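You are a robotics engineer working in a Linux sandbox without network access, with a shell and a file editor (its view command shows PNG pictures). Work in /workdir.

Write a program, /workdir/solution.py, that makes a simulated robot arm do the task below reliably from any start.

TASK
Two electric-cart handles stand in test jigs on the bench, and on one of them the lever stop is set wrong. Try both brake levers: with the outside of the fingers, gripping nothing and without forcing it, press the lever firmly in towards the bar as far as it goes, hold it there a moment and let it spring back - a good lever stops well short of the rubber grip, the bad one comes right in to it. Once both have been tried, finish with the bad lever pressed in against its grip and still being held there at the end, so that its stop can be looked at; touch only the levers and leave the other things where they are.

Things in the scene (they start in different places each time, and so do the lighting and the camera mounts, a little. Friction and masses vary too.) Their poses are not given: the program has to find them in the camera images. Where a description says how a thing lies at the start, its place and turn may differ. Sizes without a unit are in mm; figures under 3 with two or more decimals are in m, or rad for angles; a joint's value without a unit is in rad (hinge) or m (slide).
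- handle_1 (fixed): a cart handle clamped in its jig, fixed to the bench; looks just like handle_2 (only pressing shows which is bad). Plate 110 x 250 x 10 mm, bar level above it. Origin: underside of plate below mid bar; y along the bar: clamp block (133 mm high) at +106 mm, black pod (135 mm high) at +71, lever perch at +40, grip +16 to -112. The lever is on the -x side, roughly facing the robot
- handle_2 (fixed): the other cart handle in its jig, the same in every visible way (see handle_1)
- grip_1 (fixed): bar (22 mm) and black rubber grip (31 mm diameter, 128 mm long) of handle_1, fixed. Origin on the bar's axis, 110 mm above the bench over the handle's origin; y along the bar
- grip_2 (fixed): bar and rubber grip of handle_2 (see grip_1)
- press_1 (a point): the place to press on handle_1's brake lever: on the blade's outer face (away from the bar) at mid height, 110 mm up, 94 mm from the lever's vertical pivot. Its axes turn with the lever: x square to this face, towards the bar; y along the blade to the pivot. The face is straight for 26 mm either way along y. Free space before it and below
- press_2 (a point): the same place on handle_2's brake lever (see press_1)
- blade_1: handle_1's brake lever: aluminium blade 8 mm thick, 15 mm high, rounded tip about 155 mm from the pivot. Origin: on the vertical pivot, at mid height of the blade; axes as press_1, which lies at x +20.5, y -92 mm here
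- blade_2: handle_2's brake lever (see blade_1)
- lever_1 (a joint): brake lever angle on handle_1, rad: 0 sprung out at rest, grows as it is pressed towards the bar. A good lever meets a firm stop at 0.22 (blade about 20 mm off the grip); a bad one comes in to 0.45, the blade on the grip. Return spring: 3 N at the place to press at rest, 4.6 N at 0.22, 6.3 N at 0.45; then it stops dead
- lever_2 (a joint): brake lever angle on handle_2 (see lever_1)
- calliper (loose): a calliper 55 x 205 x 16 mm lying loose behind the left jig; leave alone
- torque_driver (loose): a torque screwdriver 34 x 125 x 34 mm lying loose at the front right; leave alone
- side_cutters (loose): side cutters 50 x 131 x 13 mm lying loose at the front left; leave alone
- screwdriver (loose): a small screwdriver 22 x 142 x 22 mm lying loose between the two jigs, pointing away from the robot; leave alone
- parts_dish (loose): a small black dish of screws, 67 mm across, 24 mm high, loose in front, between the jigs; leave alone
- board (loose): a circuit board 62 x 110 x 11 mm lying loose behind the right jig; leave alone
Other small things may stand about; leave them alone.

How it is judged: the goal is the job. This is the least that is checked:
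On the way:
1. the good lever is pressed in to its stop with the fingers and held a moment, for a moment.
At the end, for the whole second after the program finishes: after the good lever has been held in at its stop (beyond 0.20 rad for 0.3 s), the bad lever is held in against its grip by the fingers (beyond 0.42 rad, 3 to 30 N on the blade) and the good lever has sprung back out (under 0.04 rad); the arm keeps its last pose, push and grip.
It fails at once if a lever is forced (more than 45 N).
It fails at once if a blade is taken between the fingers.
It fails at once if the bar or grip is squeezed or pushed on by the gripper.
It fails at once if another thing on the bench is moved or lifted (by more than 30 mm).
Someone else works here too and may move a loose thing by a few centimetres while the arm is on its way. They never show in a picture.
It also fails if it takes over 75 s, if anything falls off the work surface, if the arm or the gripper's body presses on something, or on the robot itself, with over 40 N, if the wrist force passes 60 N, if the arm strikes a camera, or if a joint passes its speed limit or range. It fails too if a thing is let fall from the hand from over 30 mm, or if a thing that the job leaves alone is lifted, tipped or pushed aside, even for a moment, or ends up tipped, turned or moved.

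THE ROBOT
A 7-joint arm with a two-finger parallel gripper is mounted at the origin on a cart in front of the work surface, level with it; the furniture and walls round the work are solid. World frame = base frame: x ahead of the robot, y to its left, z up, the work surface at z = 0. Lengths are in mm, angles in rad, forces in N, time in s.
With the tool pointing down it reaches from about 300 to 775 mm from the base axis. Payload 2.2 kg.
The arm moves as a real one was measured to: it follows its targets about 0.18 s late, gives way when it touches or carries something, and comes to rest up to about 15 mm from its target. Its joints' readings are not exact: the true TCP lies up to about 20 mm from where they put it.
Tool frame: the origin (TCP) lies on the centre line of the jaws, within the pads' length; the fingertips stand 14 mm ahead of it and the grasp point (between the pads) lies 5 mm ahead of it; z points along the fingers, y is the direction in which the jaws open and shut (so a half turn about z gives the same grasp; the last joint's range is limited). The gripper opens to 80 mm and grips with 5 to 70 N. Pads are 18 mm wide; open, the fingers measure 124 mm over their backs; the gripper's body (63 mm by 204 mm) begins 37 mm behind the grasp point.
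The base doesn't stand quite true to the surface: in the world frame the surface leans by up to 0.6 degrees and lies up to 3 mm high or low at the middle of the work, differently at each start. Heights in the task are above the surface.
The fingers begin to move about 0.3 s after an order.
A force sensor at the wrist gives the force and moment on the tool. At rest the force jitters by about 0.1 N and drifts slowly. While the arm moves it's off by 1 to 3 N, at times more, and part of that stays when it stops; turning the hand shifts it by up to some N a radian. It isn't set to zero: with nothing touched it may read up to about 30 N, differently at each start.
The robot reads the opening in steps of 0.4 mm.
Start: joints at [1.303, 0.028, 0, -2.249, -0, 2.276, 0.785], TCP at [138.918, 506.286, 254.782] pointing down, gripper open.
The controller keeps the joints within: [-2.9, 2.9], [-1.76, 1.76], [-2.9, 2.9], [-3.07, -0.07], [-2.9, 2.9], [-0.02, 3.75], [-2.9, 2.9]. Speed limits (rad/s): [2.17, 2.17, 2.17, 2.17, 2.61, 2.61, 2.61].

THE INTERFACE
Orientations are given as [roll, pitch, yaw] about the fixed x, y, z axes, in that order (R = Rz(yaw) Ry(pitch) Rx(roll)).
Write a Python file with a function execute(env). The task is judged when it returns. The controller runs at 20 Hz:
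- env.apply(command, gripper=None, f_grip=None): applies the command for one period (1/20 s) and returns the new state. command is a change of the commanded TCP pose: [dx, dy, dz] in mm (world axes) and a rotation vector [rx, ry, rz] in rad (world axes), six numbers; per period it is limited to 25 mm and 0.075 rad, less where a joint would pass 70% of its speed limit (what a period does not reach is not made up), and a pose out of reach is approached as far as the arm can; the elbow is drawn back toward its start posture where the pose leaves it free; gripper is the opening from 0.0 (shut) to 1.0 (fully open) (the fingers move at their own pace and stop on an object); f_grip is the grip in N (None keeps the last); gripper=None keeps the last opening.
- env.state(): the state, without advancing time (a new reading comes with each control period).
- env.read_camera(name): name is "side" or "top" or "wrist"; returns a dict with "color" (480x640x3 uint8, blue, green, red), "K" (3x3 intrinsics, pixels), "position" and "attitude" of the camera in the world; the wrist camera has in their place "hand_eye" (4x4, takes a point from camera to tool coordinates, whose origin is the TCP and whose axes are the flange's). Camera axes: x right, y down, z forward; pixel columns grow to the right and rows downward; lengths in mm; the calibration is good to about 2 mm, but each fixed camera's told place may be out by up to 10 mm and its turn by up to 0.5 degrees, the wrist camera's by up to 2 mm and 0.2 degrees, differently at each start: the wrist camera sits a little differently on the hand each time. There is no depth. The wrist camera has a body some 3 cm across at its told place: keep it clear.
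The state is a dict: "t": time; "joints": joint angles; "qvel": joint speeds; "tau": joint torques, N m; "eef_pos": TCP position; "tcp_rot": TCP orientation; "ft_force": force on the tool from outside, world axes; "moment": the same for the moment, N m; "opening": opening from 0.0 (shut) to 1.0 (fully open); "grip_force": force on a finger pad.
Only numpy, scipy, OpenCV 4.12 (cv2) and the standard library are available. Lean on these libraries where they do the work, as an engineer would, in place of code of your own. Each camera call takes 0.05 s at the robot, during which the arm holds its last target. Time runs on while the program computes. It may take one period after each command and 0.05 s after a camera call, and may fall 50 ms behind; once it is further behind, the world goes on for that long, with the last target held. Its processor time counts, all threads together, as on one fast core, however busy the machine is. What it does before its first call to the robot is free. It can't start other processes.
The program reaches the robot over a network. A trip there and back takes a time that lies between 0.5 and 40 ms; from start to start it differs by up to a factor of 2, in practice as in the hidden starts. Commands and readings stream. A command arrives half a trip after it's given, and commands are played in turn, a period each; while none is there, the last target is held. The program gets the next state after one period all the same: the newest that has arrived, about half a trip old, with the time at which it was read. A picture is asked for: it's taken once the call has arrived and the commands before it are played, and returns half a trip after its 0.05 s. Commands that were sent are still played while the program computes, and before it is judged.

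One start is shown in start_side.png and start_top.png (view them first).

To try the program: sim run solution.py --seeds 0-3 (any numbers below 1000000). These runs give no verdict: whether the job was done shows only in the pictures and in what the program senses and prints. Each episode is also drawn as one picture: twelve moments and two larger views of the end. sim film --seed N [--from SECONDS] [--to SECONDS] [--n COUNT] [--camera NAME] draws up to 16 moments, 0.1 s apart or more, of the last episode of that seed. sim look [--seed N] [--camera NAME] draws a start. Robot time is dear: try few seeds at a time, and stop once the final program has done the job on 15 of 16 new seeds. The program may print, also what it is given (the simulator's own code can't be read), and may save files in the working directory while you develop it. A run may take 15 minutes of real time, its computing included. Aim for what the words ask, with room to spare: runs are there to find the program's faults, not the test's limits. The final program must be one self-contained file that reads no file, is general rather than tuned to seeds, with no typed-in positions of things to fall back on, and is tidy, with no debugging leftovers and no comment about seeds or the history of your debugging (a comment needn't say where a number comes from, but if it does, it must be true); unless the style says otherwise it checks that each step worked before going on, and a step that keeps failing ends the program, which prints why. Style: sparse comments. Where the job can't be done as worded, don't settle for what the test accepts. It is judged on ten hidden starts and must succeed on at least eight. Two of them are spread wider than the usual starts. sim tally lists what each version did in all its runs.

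View /workdir/start_side.png

View /workdir/start_top.png

```bash
cd /workdir; ls -la; sim --help; sim run --help; sim look --help; sim film --help; nproc; python3 -V
```

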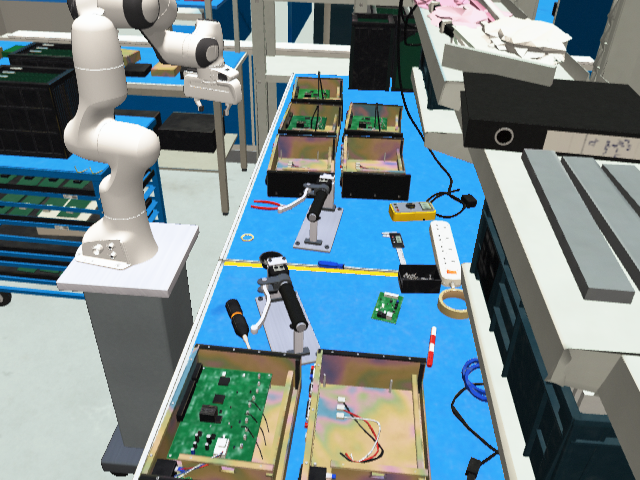

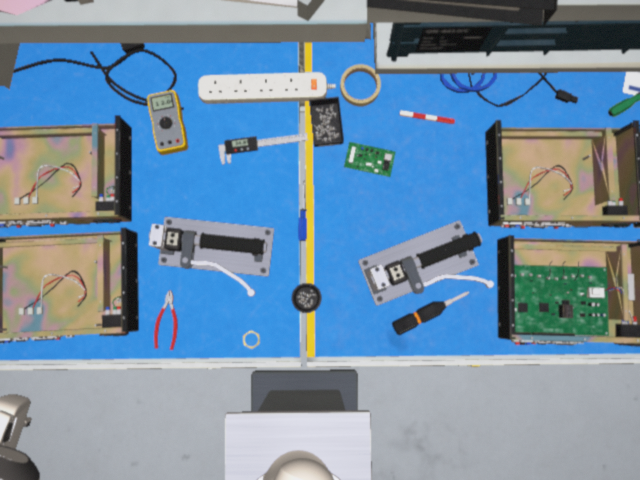

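```text
total 852
drwxr-xr-x  3 agent agent   4096 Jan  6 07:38 .
drwxr-xr-x 23 root  root    4096 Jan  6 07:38 ..
drwxr-xr-x  2 agent agent   4096 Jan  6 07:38 pics
-rw-r--r--  1 agent agent 458672 Jan  1  1970 start_side.png
-rw-r--r--  1 agent agent 399113 Jan  1  1970 start_top.png
usage: sim [-h] {run,look,film,tally} ...

positional arguments:
  {run,look,film,tally}

options:
  -h, --help            show this help message and exit
usage: sim run [-h] [--seeds SEEDS] [--film] program

positional arguments:
  program

options:
  -h, --help     show this help message and exit
  --seeds SEEDS
  --film
usage: sim look [-h] [--seed SEED] [--camera CAMERA]

options:
  -h, --help       show this help message and exit
  --seed SEED
  --camera CAMERA
usage: sim film [-h] [--seed SEED] [--from START] [--to STOP] [--n N]
                [--camera CAMERA]

options:
  -h, --help       show this help message and exit
  --seed SEED
  --from START
  --to STOP
  --n N
  --camera CAMERA
4
Python 3.13.15
```

```bash
cd /workdir; for s in 0 1 2 3 4 5; do sim look --seed $s --camera top; done; sim look --seed 0 --camera wrist; sim look --seed 0; ls pics; python3 -c "import cv2,scipy;print(cv2.__version__,scipy.__version__)"; python3 -c "import matplotlib"
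```

```text
picture: /workdir/pics/look_1.png
picture: /workdir/pics/look_2.png
picture: /workdir/pics/look_3.png
picture: /workdir/pics/look_4.png
picture: /workdir/pics/look_5.png
picture: /workdir/pics/look_6.png
picture: /workdir/pics/look_7.png
picture: /workdir/pics/look_8.png
look_1.png
look_2.png
look_3.png
look_4.png
look_5.png
look_6.png
look_7.png
look_8.png
4.12.0 1.16.1
Traceback (most recent call last):
  File "<string>", line 1, in <module>
    import matplotlib
ModuleNotFoundError: No module named 'matplotlib'
```

```bash
cd /workdir; python3 -c "
import cv2,numpy as np
I=[cv2.imread(f'pics/look_{i}.png') for i in range(1,9)]
print([i.shape for i in I])
cv2.imwrite('m.png',np.vstack([np.hstack(I[0:2]),np.hstack(I[2:4]),np.hstack(I[4:6])]))"
```

View /workdir/m.png

View /workdir/pics/look_7.png

```text
[(480, 640, 3), (480, 640, 3), (480, 640, 3), (480, 640, 3), (480, 640, 3), (480, 640, 3), (480, 640, 3), (480, 640, 3)]
```

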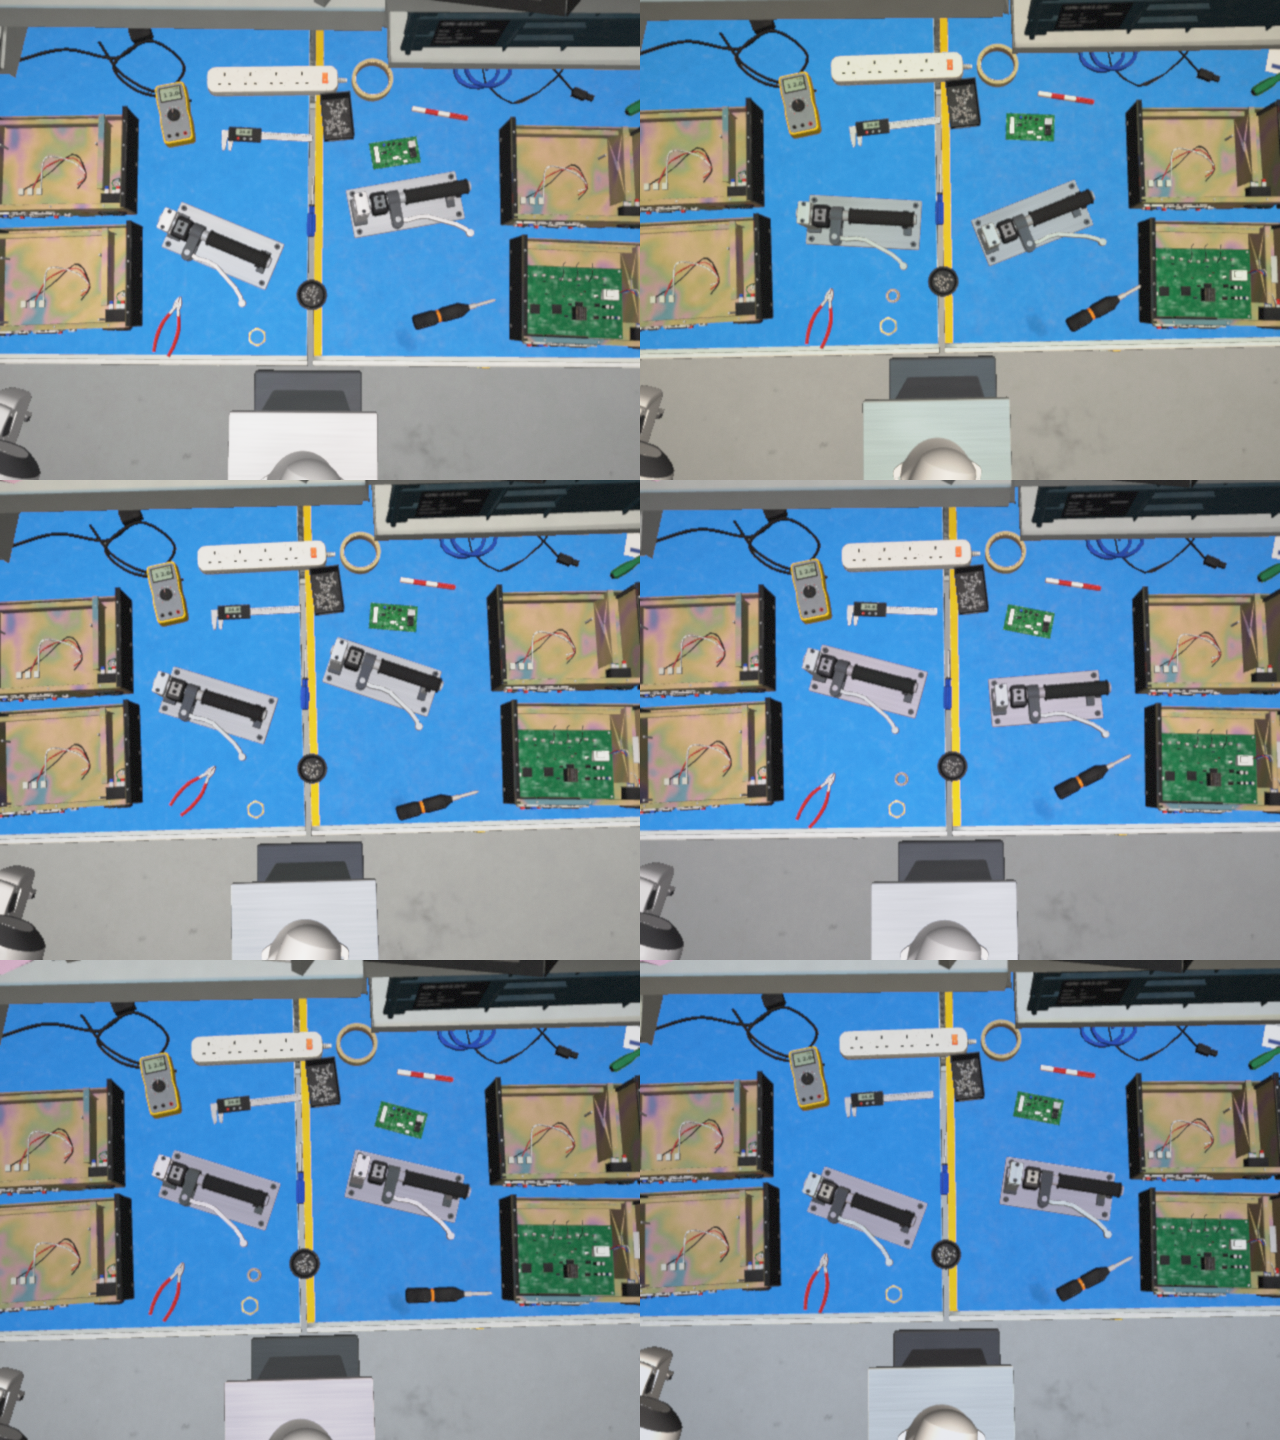

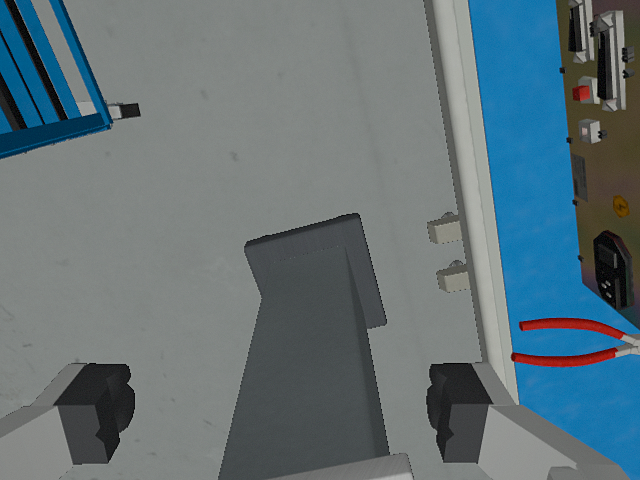

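```bash
cd /workdir; mkdir -p d; cat > probe.py <<'E'
import numpy as np, cv2, pickle
def execute(env):
    np.set_printoptions(precision=3,suppress=True)
    s=env.state(); print(s)
    out={}
    for n in ('top','side','wrist'):
        c=env.read_camera(n); out[n]=c
        print(n,{k:v for k,v in c.items() if k!='color'})
    pickle.dump((s,out),open('/workdir/d/probe.pkl','wb'))
E
sim run probe.py --seeds 0
```

```text
seed 0: ran (1.48 s)
  peaks (forces smoothed over 0.04 s; joint_speed as a share of its limit): {'wrist_N': 0.05, 'joint_speed': 0.0}
  printed:
    {'t': 0.0, 'joints': array([ 1.303,  0.027,  0.   , -2.248, -0.   ,  2.276,  0.785]), 'qvel': array([-0.002, -0.   , -0.001,  0.   ,  0.001,  0.002,  0.   ]), 'tau': array([ -0.079, -29.195,   0.008,  20.523,   0.468,   2.185,   0.175]), 'eef_pos': array([138.995, 506.607, 255.551]), 'tcp_rot': array([-3.142, -0.001,  1.303]), 'ft_force': array([ 2.53 ,  4.546, -7.593]), 'moment': array([ 0.12 , -0.154, -0.054]), 'grip_force': 0.0, 'opening': 1.0000869565217392}
    top {'K': array([[630.653,   0.   , 318.482],
           [  0.   , 630.653, 231.683],
           [  0.   ,   0.   ,   1.   ]]), 'position': array([ 372.568,  -36.276, 1400.153]), 'attitude': array([-3.018,  0.004, -1.571])}
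    side {'K': array([[558.886,   0.   , 315.485],
           [  0.   , 558.886, 242.143],
           [  0.   ,   0.   ,   1.   ]]), 'position': array([  587.718, -1254.535,   899.146]), 'attitude': array([-2.16 ,  0.022,  0.049])}
    wrist {'K': array([[415.621,   0.   , 314.638],
           [  0.   , 415.621, 234.277],
           [  0.   ,   0.   ,   1.   ]]), 'hand_eye': array([[  0.001,  -0.936,  -0.351,  76.298],
           [  1.   ,   0.   ,   0.001,  10.012],
           [ -0.   ,  -0.351,   0.936, -77.898],
           [  0.   ,   0.   ,   0.   ,   1.   ]])}
1 run
```

```bash
cd /workdir; cat > t1.py <<'E'
import pickle,cv2,numpy as np
from scipy.spatial.transform import Rotation as Ro
s,o=pickle.load(open('d/probe.pkl','rb'));c=o['top']
R=Ro.from_euler('xyz',c['attitude']).as_matrix()
X,Y=np.meshgrid(np.arange(750,250,-.5),np.arange(450,-450,-.5),indexing='ij')
P=(np.stack([X,Y,0*X+110],-1)-c['position'])@R@c['K'].T
im=cv2.remap(c['color'],(P[...,0]/P[...,2]).astype('f4'),(P[...,1]/P[...,2]).astype('f4'),cv2.INTER_CUBIC)
cv2.imwrite('m.png',im)
E
python3 t1.py
```

View /workdir/m.png

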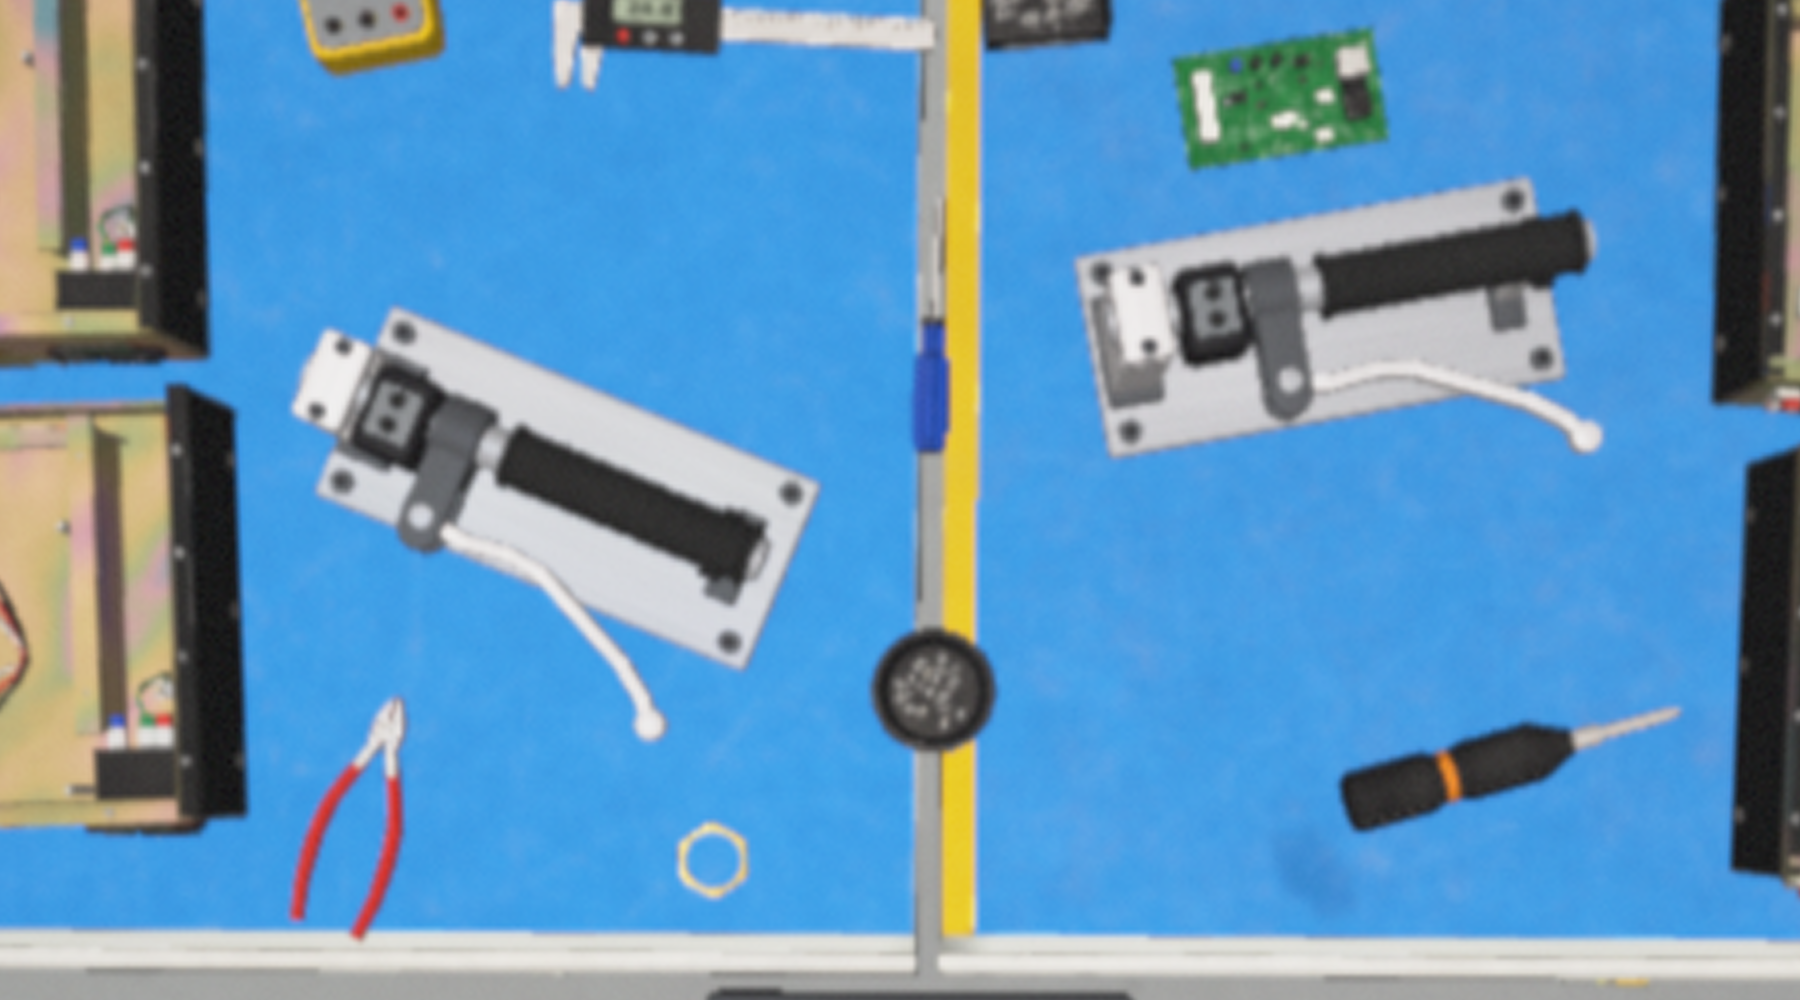

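```bash
cd /workdir; cat > base.py <<'E'
import numpy as np, cv2, pickle
from scipy.spatial.transform import Rotation as Ro
def rz(a): return Ro.from_euler('z',a).as_matrix()
def find_handles(c):
    R=Ro.from_euler('xyz',c['attitude']).as_matrix()
    px=2.5
    xs=np.arange(200,850,px); ys=np.arange(-520,520,px)
    X,Y=np.meshgrid(xs,ys,indexing='ij')
    P=(np.stack([X,Y,0*X+110],-1)-c['position'])@R@c['K'].T
    im=cv2.remap(c['color'],(P[...,0]/P[...,2]).astype('f4'),(P[...,1]/P[...,2]).astype('f4'),cv2.INTER_LINEAR).astype('f4')
    ref=np.median(im.max(2))
    dark=np.clip((0.55-im.max(2)/ref)/0.25,0,1); pale=np.clip(im.min(2)/ref,0,1)
    n=56
    def k(lines,a):
        t=np.zeros((2*n+1,2*n+1),np.uint8)
        for pts,w in lines:
            p=np.array(pts,float)@rz(a)[:2,:2].T/px+n
            cv2.polylines(t,[np.round(p[:,::-1]*16).astype('i4')],False,255,w,cv2.LINE_AA,4)
        return t.astype('f4')/t.sum()
    yaws=np.radians(np.arange(-60,61,2.5)); S=[]
    for a in yaws:
        kd=k([([(0,5),(0,-100)],8),([(0,68),(0,74)],8)],a)-k([([(25,5),(25,-100)],2),([(-25,5),(-25,-80)],2),([(-6,21),(6,21)],1)],a)
        kp=k([([(-52,-31),(-73,-76),(-95,-102)],2)],a)-k([([(-66,-27),(-85,-68),(-108,-94)],2),([(-85,-116),(-102,-116)],2)],a)
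        S.append(cv2.filter2D(dark,-1,kd)+cv2.filter2D(pale,-1,kp))
    S=np.array(S); best=S.max(0); out=[]
    for _ in range(3):
        i,j=np.unravel_index(best.argmax(),best.shape)
        out.append((xs[i],ys[j],yaws[S[:,i,j].argmax()],best[i,j]))
        best[np.hypot(X-xs[i],Y-ys[j])<130]=-9
    return out
def down(yaw): return Ro.from_euler('xyz',[np.pi,0,yaw])
class Arm:
    def __init__(s,env):
        s.env=env; s.s=env.state(); s.p=s.s['eef_pos'].copy(); s.r=Ro.from_euler('xyz',s.s['tcp_rot']); s.log=[]
    def step(s,p,r):
        s.s=s.env.apply(np.r_[p-s.p,(r*s.r.inv()).as_rotvec()],gripper=0.0,f_grip=20); s.p=p.copy(); s.r=r
        s.log.append((s.s,s.p,s.r.as_matrix()))
    def move(s,p,r,v=250):
        p0,r0=s.p,s.r; w=(r*r0.inv()).as_rotvec()
        n=int(max(np.linalg.norm(p-p0)/v,np.linalg.norm(w)/.7,.4)*20)
        for u in np.arange(1,n+1)/n:
            u=.5-.5*np.cos(np.pi*u); s.step(p0+u*(p-p0),Ro.from_rotvec(u*w)*r0)
    def wait(s,t):
        for _ in range(int(t*20)): s.step(s.p,s.r)
E
cat base.py - > probe.py <<'E'
def execute(env):
    np.set_printoptions(precision=3,suppress=True)
    top=env.read_camera('top'); H=find_handles(top); print(np.array(H))
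    a=Arm(env); shots=[]
    for h in sorted(H[:2],key=lambda h:-h[1]):
        for loc,dy in (((-40,-40,270),0),((-70,-45,210),0),((-100,-40,160),-.3),((-70,-45,240),0)):
            p=np.array([h[0],h[1],0])+rz(h[2])@loc; r=down(h[2]+np.pi/2+dy)
            a.move(p,r); a.wait(.8)
            print(a.s['t'],a.s['eef_pos']-p,(Ro.from_euler('xyz',a.s['tcp_rot'])*r.inv()).as_rotvec(),a.s['ft_force'])
            shots.append((h,env.read_camera('wrist'),env.state()))
    pickle.dump((top,shots,a.log),open('/workdir/d/p_%d.pkl'%(abs(top['position'][0])*100),'wb'))
E
sim run probe.py --seeds 0-2; ls d
```

```text
seed 0: ran (14.82 s, 0.41 s of it while the program computed)
  peaks (forces smoothed over 0.04 s; joint_speed as a share of its limit): {'wrist_N': 2.32, 'joint_speed': 0.47}
  printed:
    [[ 517.5    177.5     -0.436    1.53 ]
     [ 612.5   -230.       0.131    1.441]
     [ 347.5   -237.5      0.393    0.623]]
    3.1667 [-3.678 -1.275 -0.822] [-0.011 -0.017 -0.017] [ 3.027  4.476 -8.133]
    4.425 [ 3.118 -0.388 -1.363] [-0.022  0.003  0.   ] [ 2.672  4.838 -8.029]
    5.6917 [ 2.857 -1.29  -0.949] [-0.016  0.004  0.022] [ 3.35   4.085 -7.74 ]
    6.9583 [ 1.116  2.581 -0.309] [ 0.003 -0.01  -0.025] [ 2.562  4.856 -7.815]
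    9.675 [-2.33   4.273 -1.311] [-0.007 -0.01  -0.021] [ 1.447  4.039 -7.432]
    10.9333 [ 4.684  1.695 -3.65 ] [ 0.008  0.005 -0.022] [ 1.541  4.556 -7.596]
    12.1917 [ 3.752 -0.222 -1.919] [0.006 0.006 0.012] [ 2.388  4.58  -7.849]
    13.45 [0.997 4.466 1.016] [ 0.002 -0.015 -0.029] [ 1.078  4.818 -7.416]
seed 1: ran (14.69 s, 0.42 s of it while the program computed)
  peaks (forces smoothed over 0.04 s; joint_speed as a share of its limit): {'wrist_N': 2.28, 'joint_speed': 0.45}
  printed:
    [[ 532.5    162.5     -0.087    1.462]
     [ 530.    -210.       0.305    1.398]
     [ 300.    -252.5      0.436    0.806]]
    3.325 [-3.495 -0.829 -0.871] [-0.012 -0.019 -0.017] [ 0.693 -4.068 -1.855]
    4.5917 [ 2.989  0.121 -1.277] [-0.024  0.003 -0.014] [ 0.689 -4.076 -2.31 ]
    5.8583 [ 2.967 -1.271 -0.731] [-0.015  0.005  0.022] [ 0.357 -4.59  -1.888]
    7.125 [ 0.873  2.455 -0.61 ] [ 0.001 -0.012 -0.024] [ 1.108 -4.033 -1.785]
    9.5333 [-2.78   3.412 -1.288] [-0.016 -0.007 -0.019] [ 1.058 -3.648 -1.919]
    10.8 [ 2.651  0.03  -2.661] [-0.01   0.017 -0.016] [ 1.349 -3.634 -2.017]
    12.0667 [ 1.931 -1.043 -1.243] [-0.004  0.012  0.019] [ 1.174 -4.534 -2.053]
    13.3333 [2.193 4.141 0.778] [ 0.003 -0.016 -0.029] [ 1.461 -3.673 -1.865]
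seed 2: ran (14.62 s, 0.39 s of it while the program computed)
  peaks (forces smoothed over 0.04 s; joint_speed as a share of its limit): {'wrist_N': 2.28, 'joint_speed': 0.37}
  printed:
    [[ 555.     182.5     -0.349    1.477]
     [ 605.    -190.      -0.349    1.371]
     [ 307.5   -207.5      0.218    0.694]]
    3.25 [-3.426 -1.425 -1.094] [-0.013 -0.019 -0.017] [-0.05  -1.995 -6.791]
    4.5167 [ 3.332 -0.491 -1.991] [-0.022  0.004  0.003] [ 0.044 -1.544 -5.998]
    5.7833 [ 2.996 -1.08  -1.023] [-0.015  0.005  0.021] [-0.478 -1.808 -6.1  ]
    7.0417 [0.345 3.003 0.196] [ 0.007 -0.01  -0.027] [ 0.012 -1.8   -6.584]
    9.4583 [-3.021  2.83  -1.04 ] [-0.015 -0.008 -0.017] [-0.233 -2.03  -6.336]
    10.725 [ 4.308  1.008 -2.829] [-0.001  0.01  -0.022] [ 0.062 -1.61  -6.741]
    11.9833 [ 3.142 -0.713 -1.296] [-0.     0.009  0.016] [-0.069 -1.978 -6.325]
    13.25 [1.485 4.194 0.946] [ 0.003 -0.016 -0.029] [-0.293 -1.787 -6.514]
seed 0 drawn, picture: /workdir/pics/film_4_0.png
seed 1 drawn, picture: /workdir/pics/film_4_1.png
seed 2 drawn, picture: /workdir/pics/film_4_2.png
3 run
p_35443.pkl
p_37256.pkl
p_37866.pkl
probe.pkl
```

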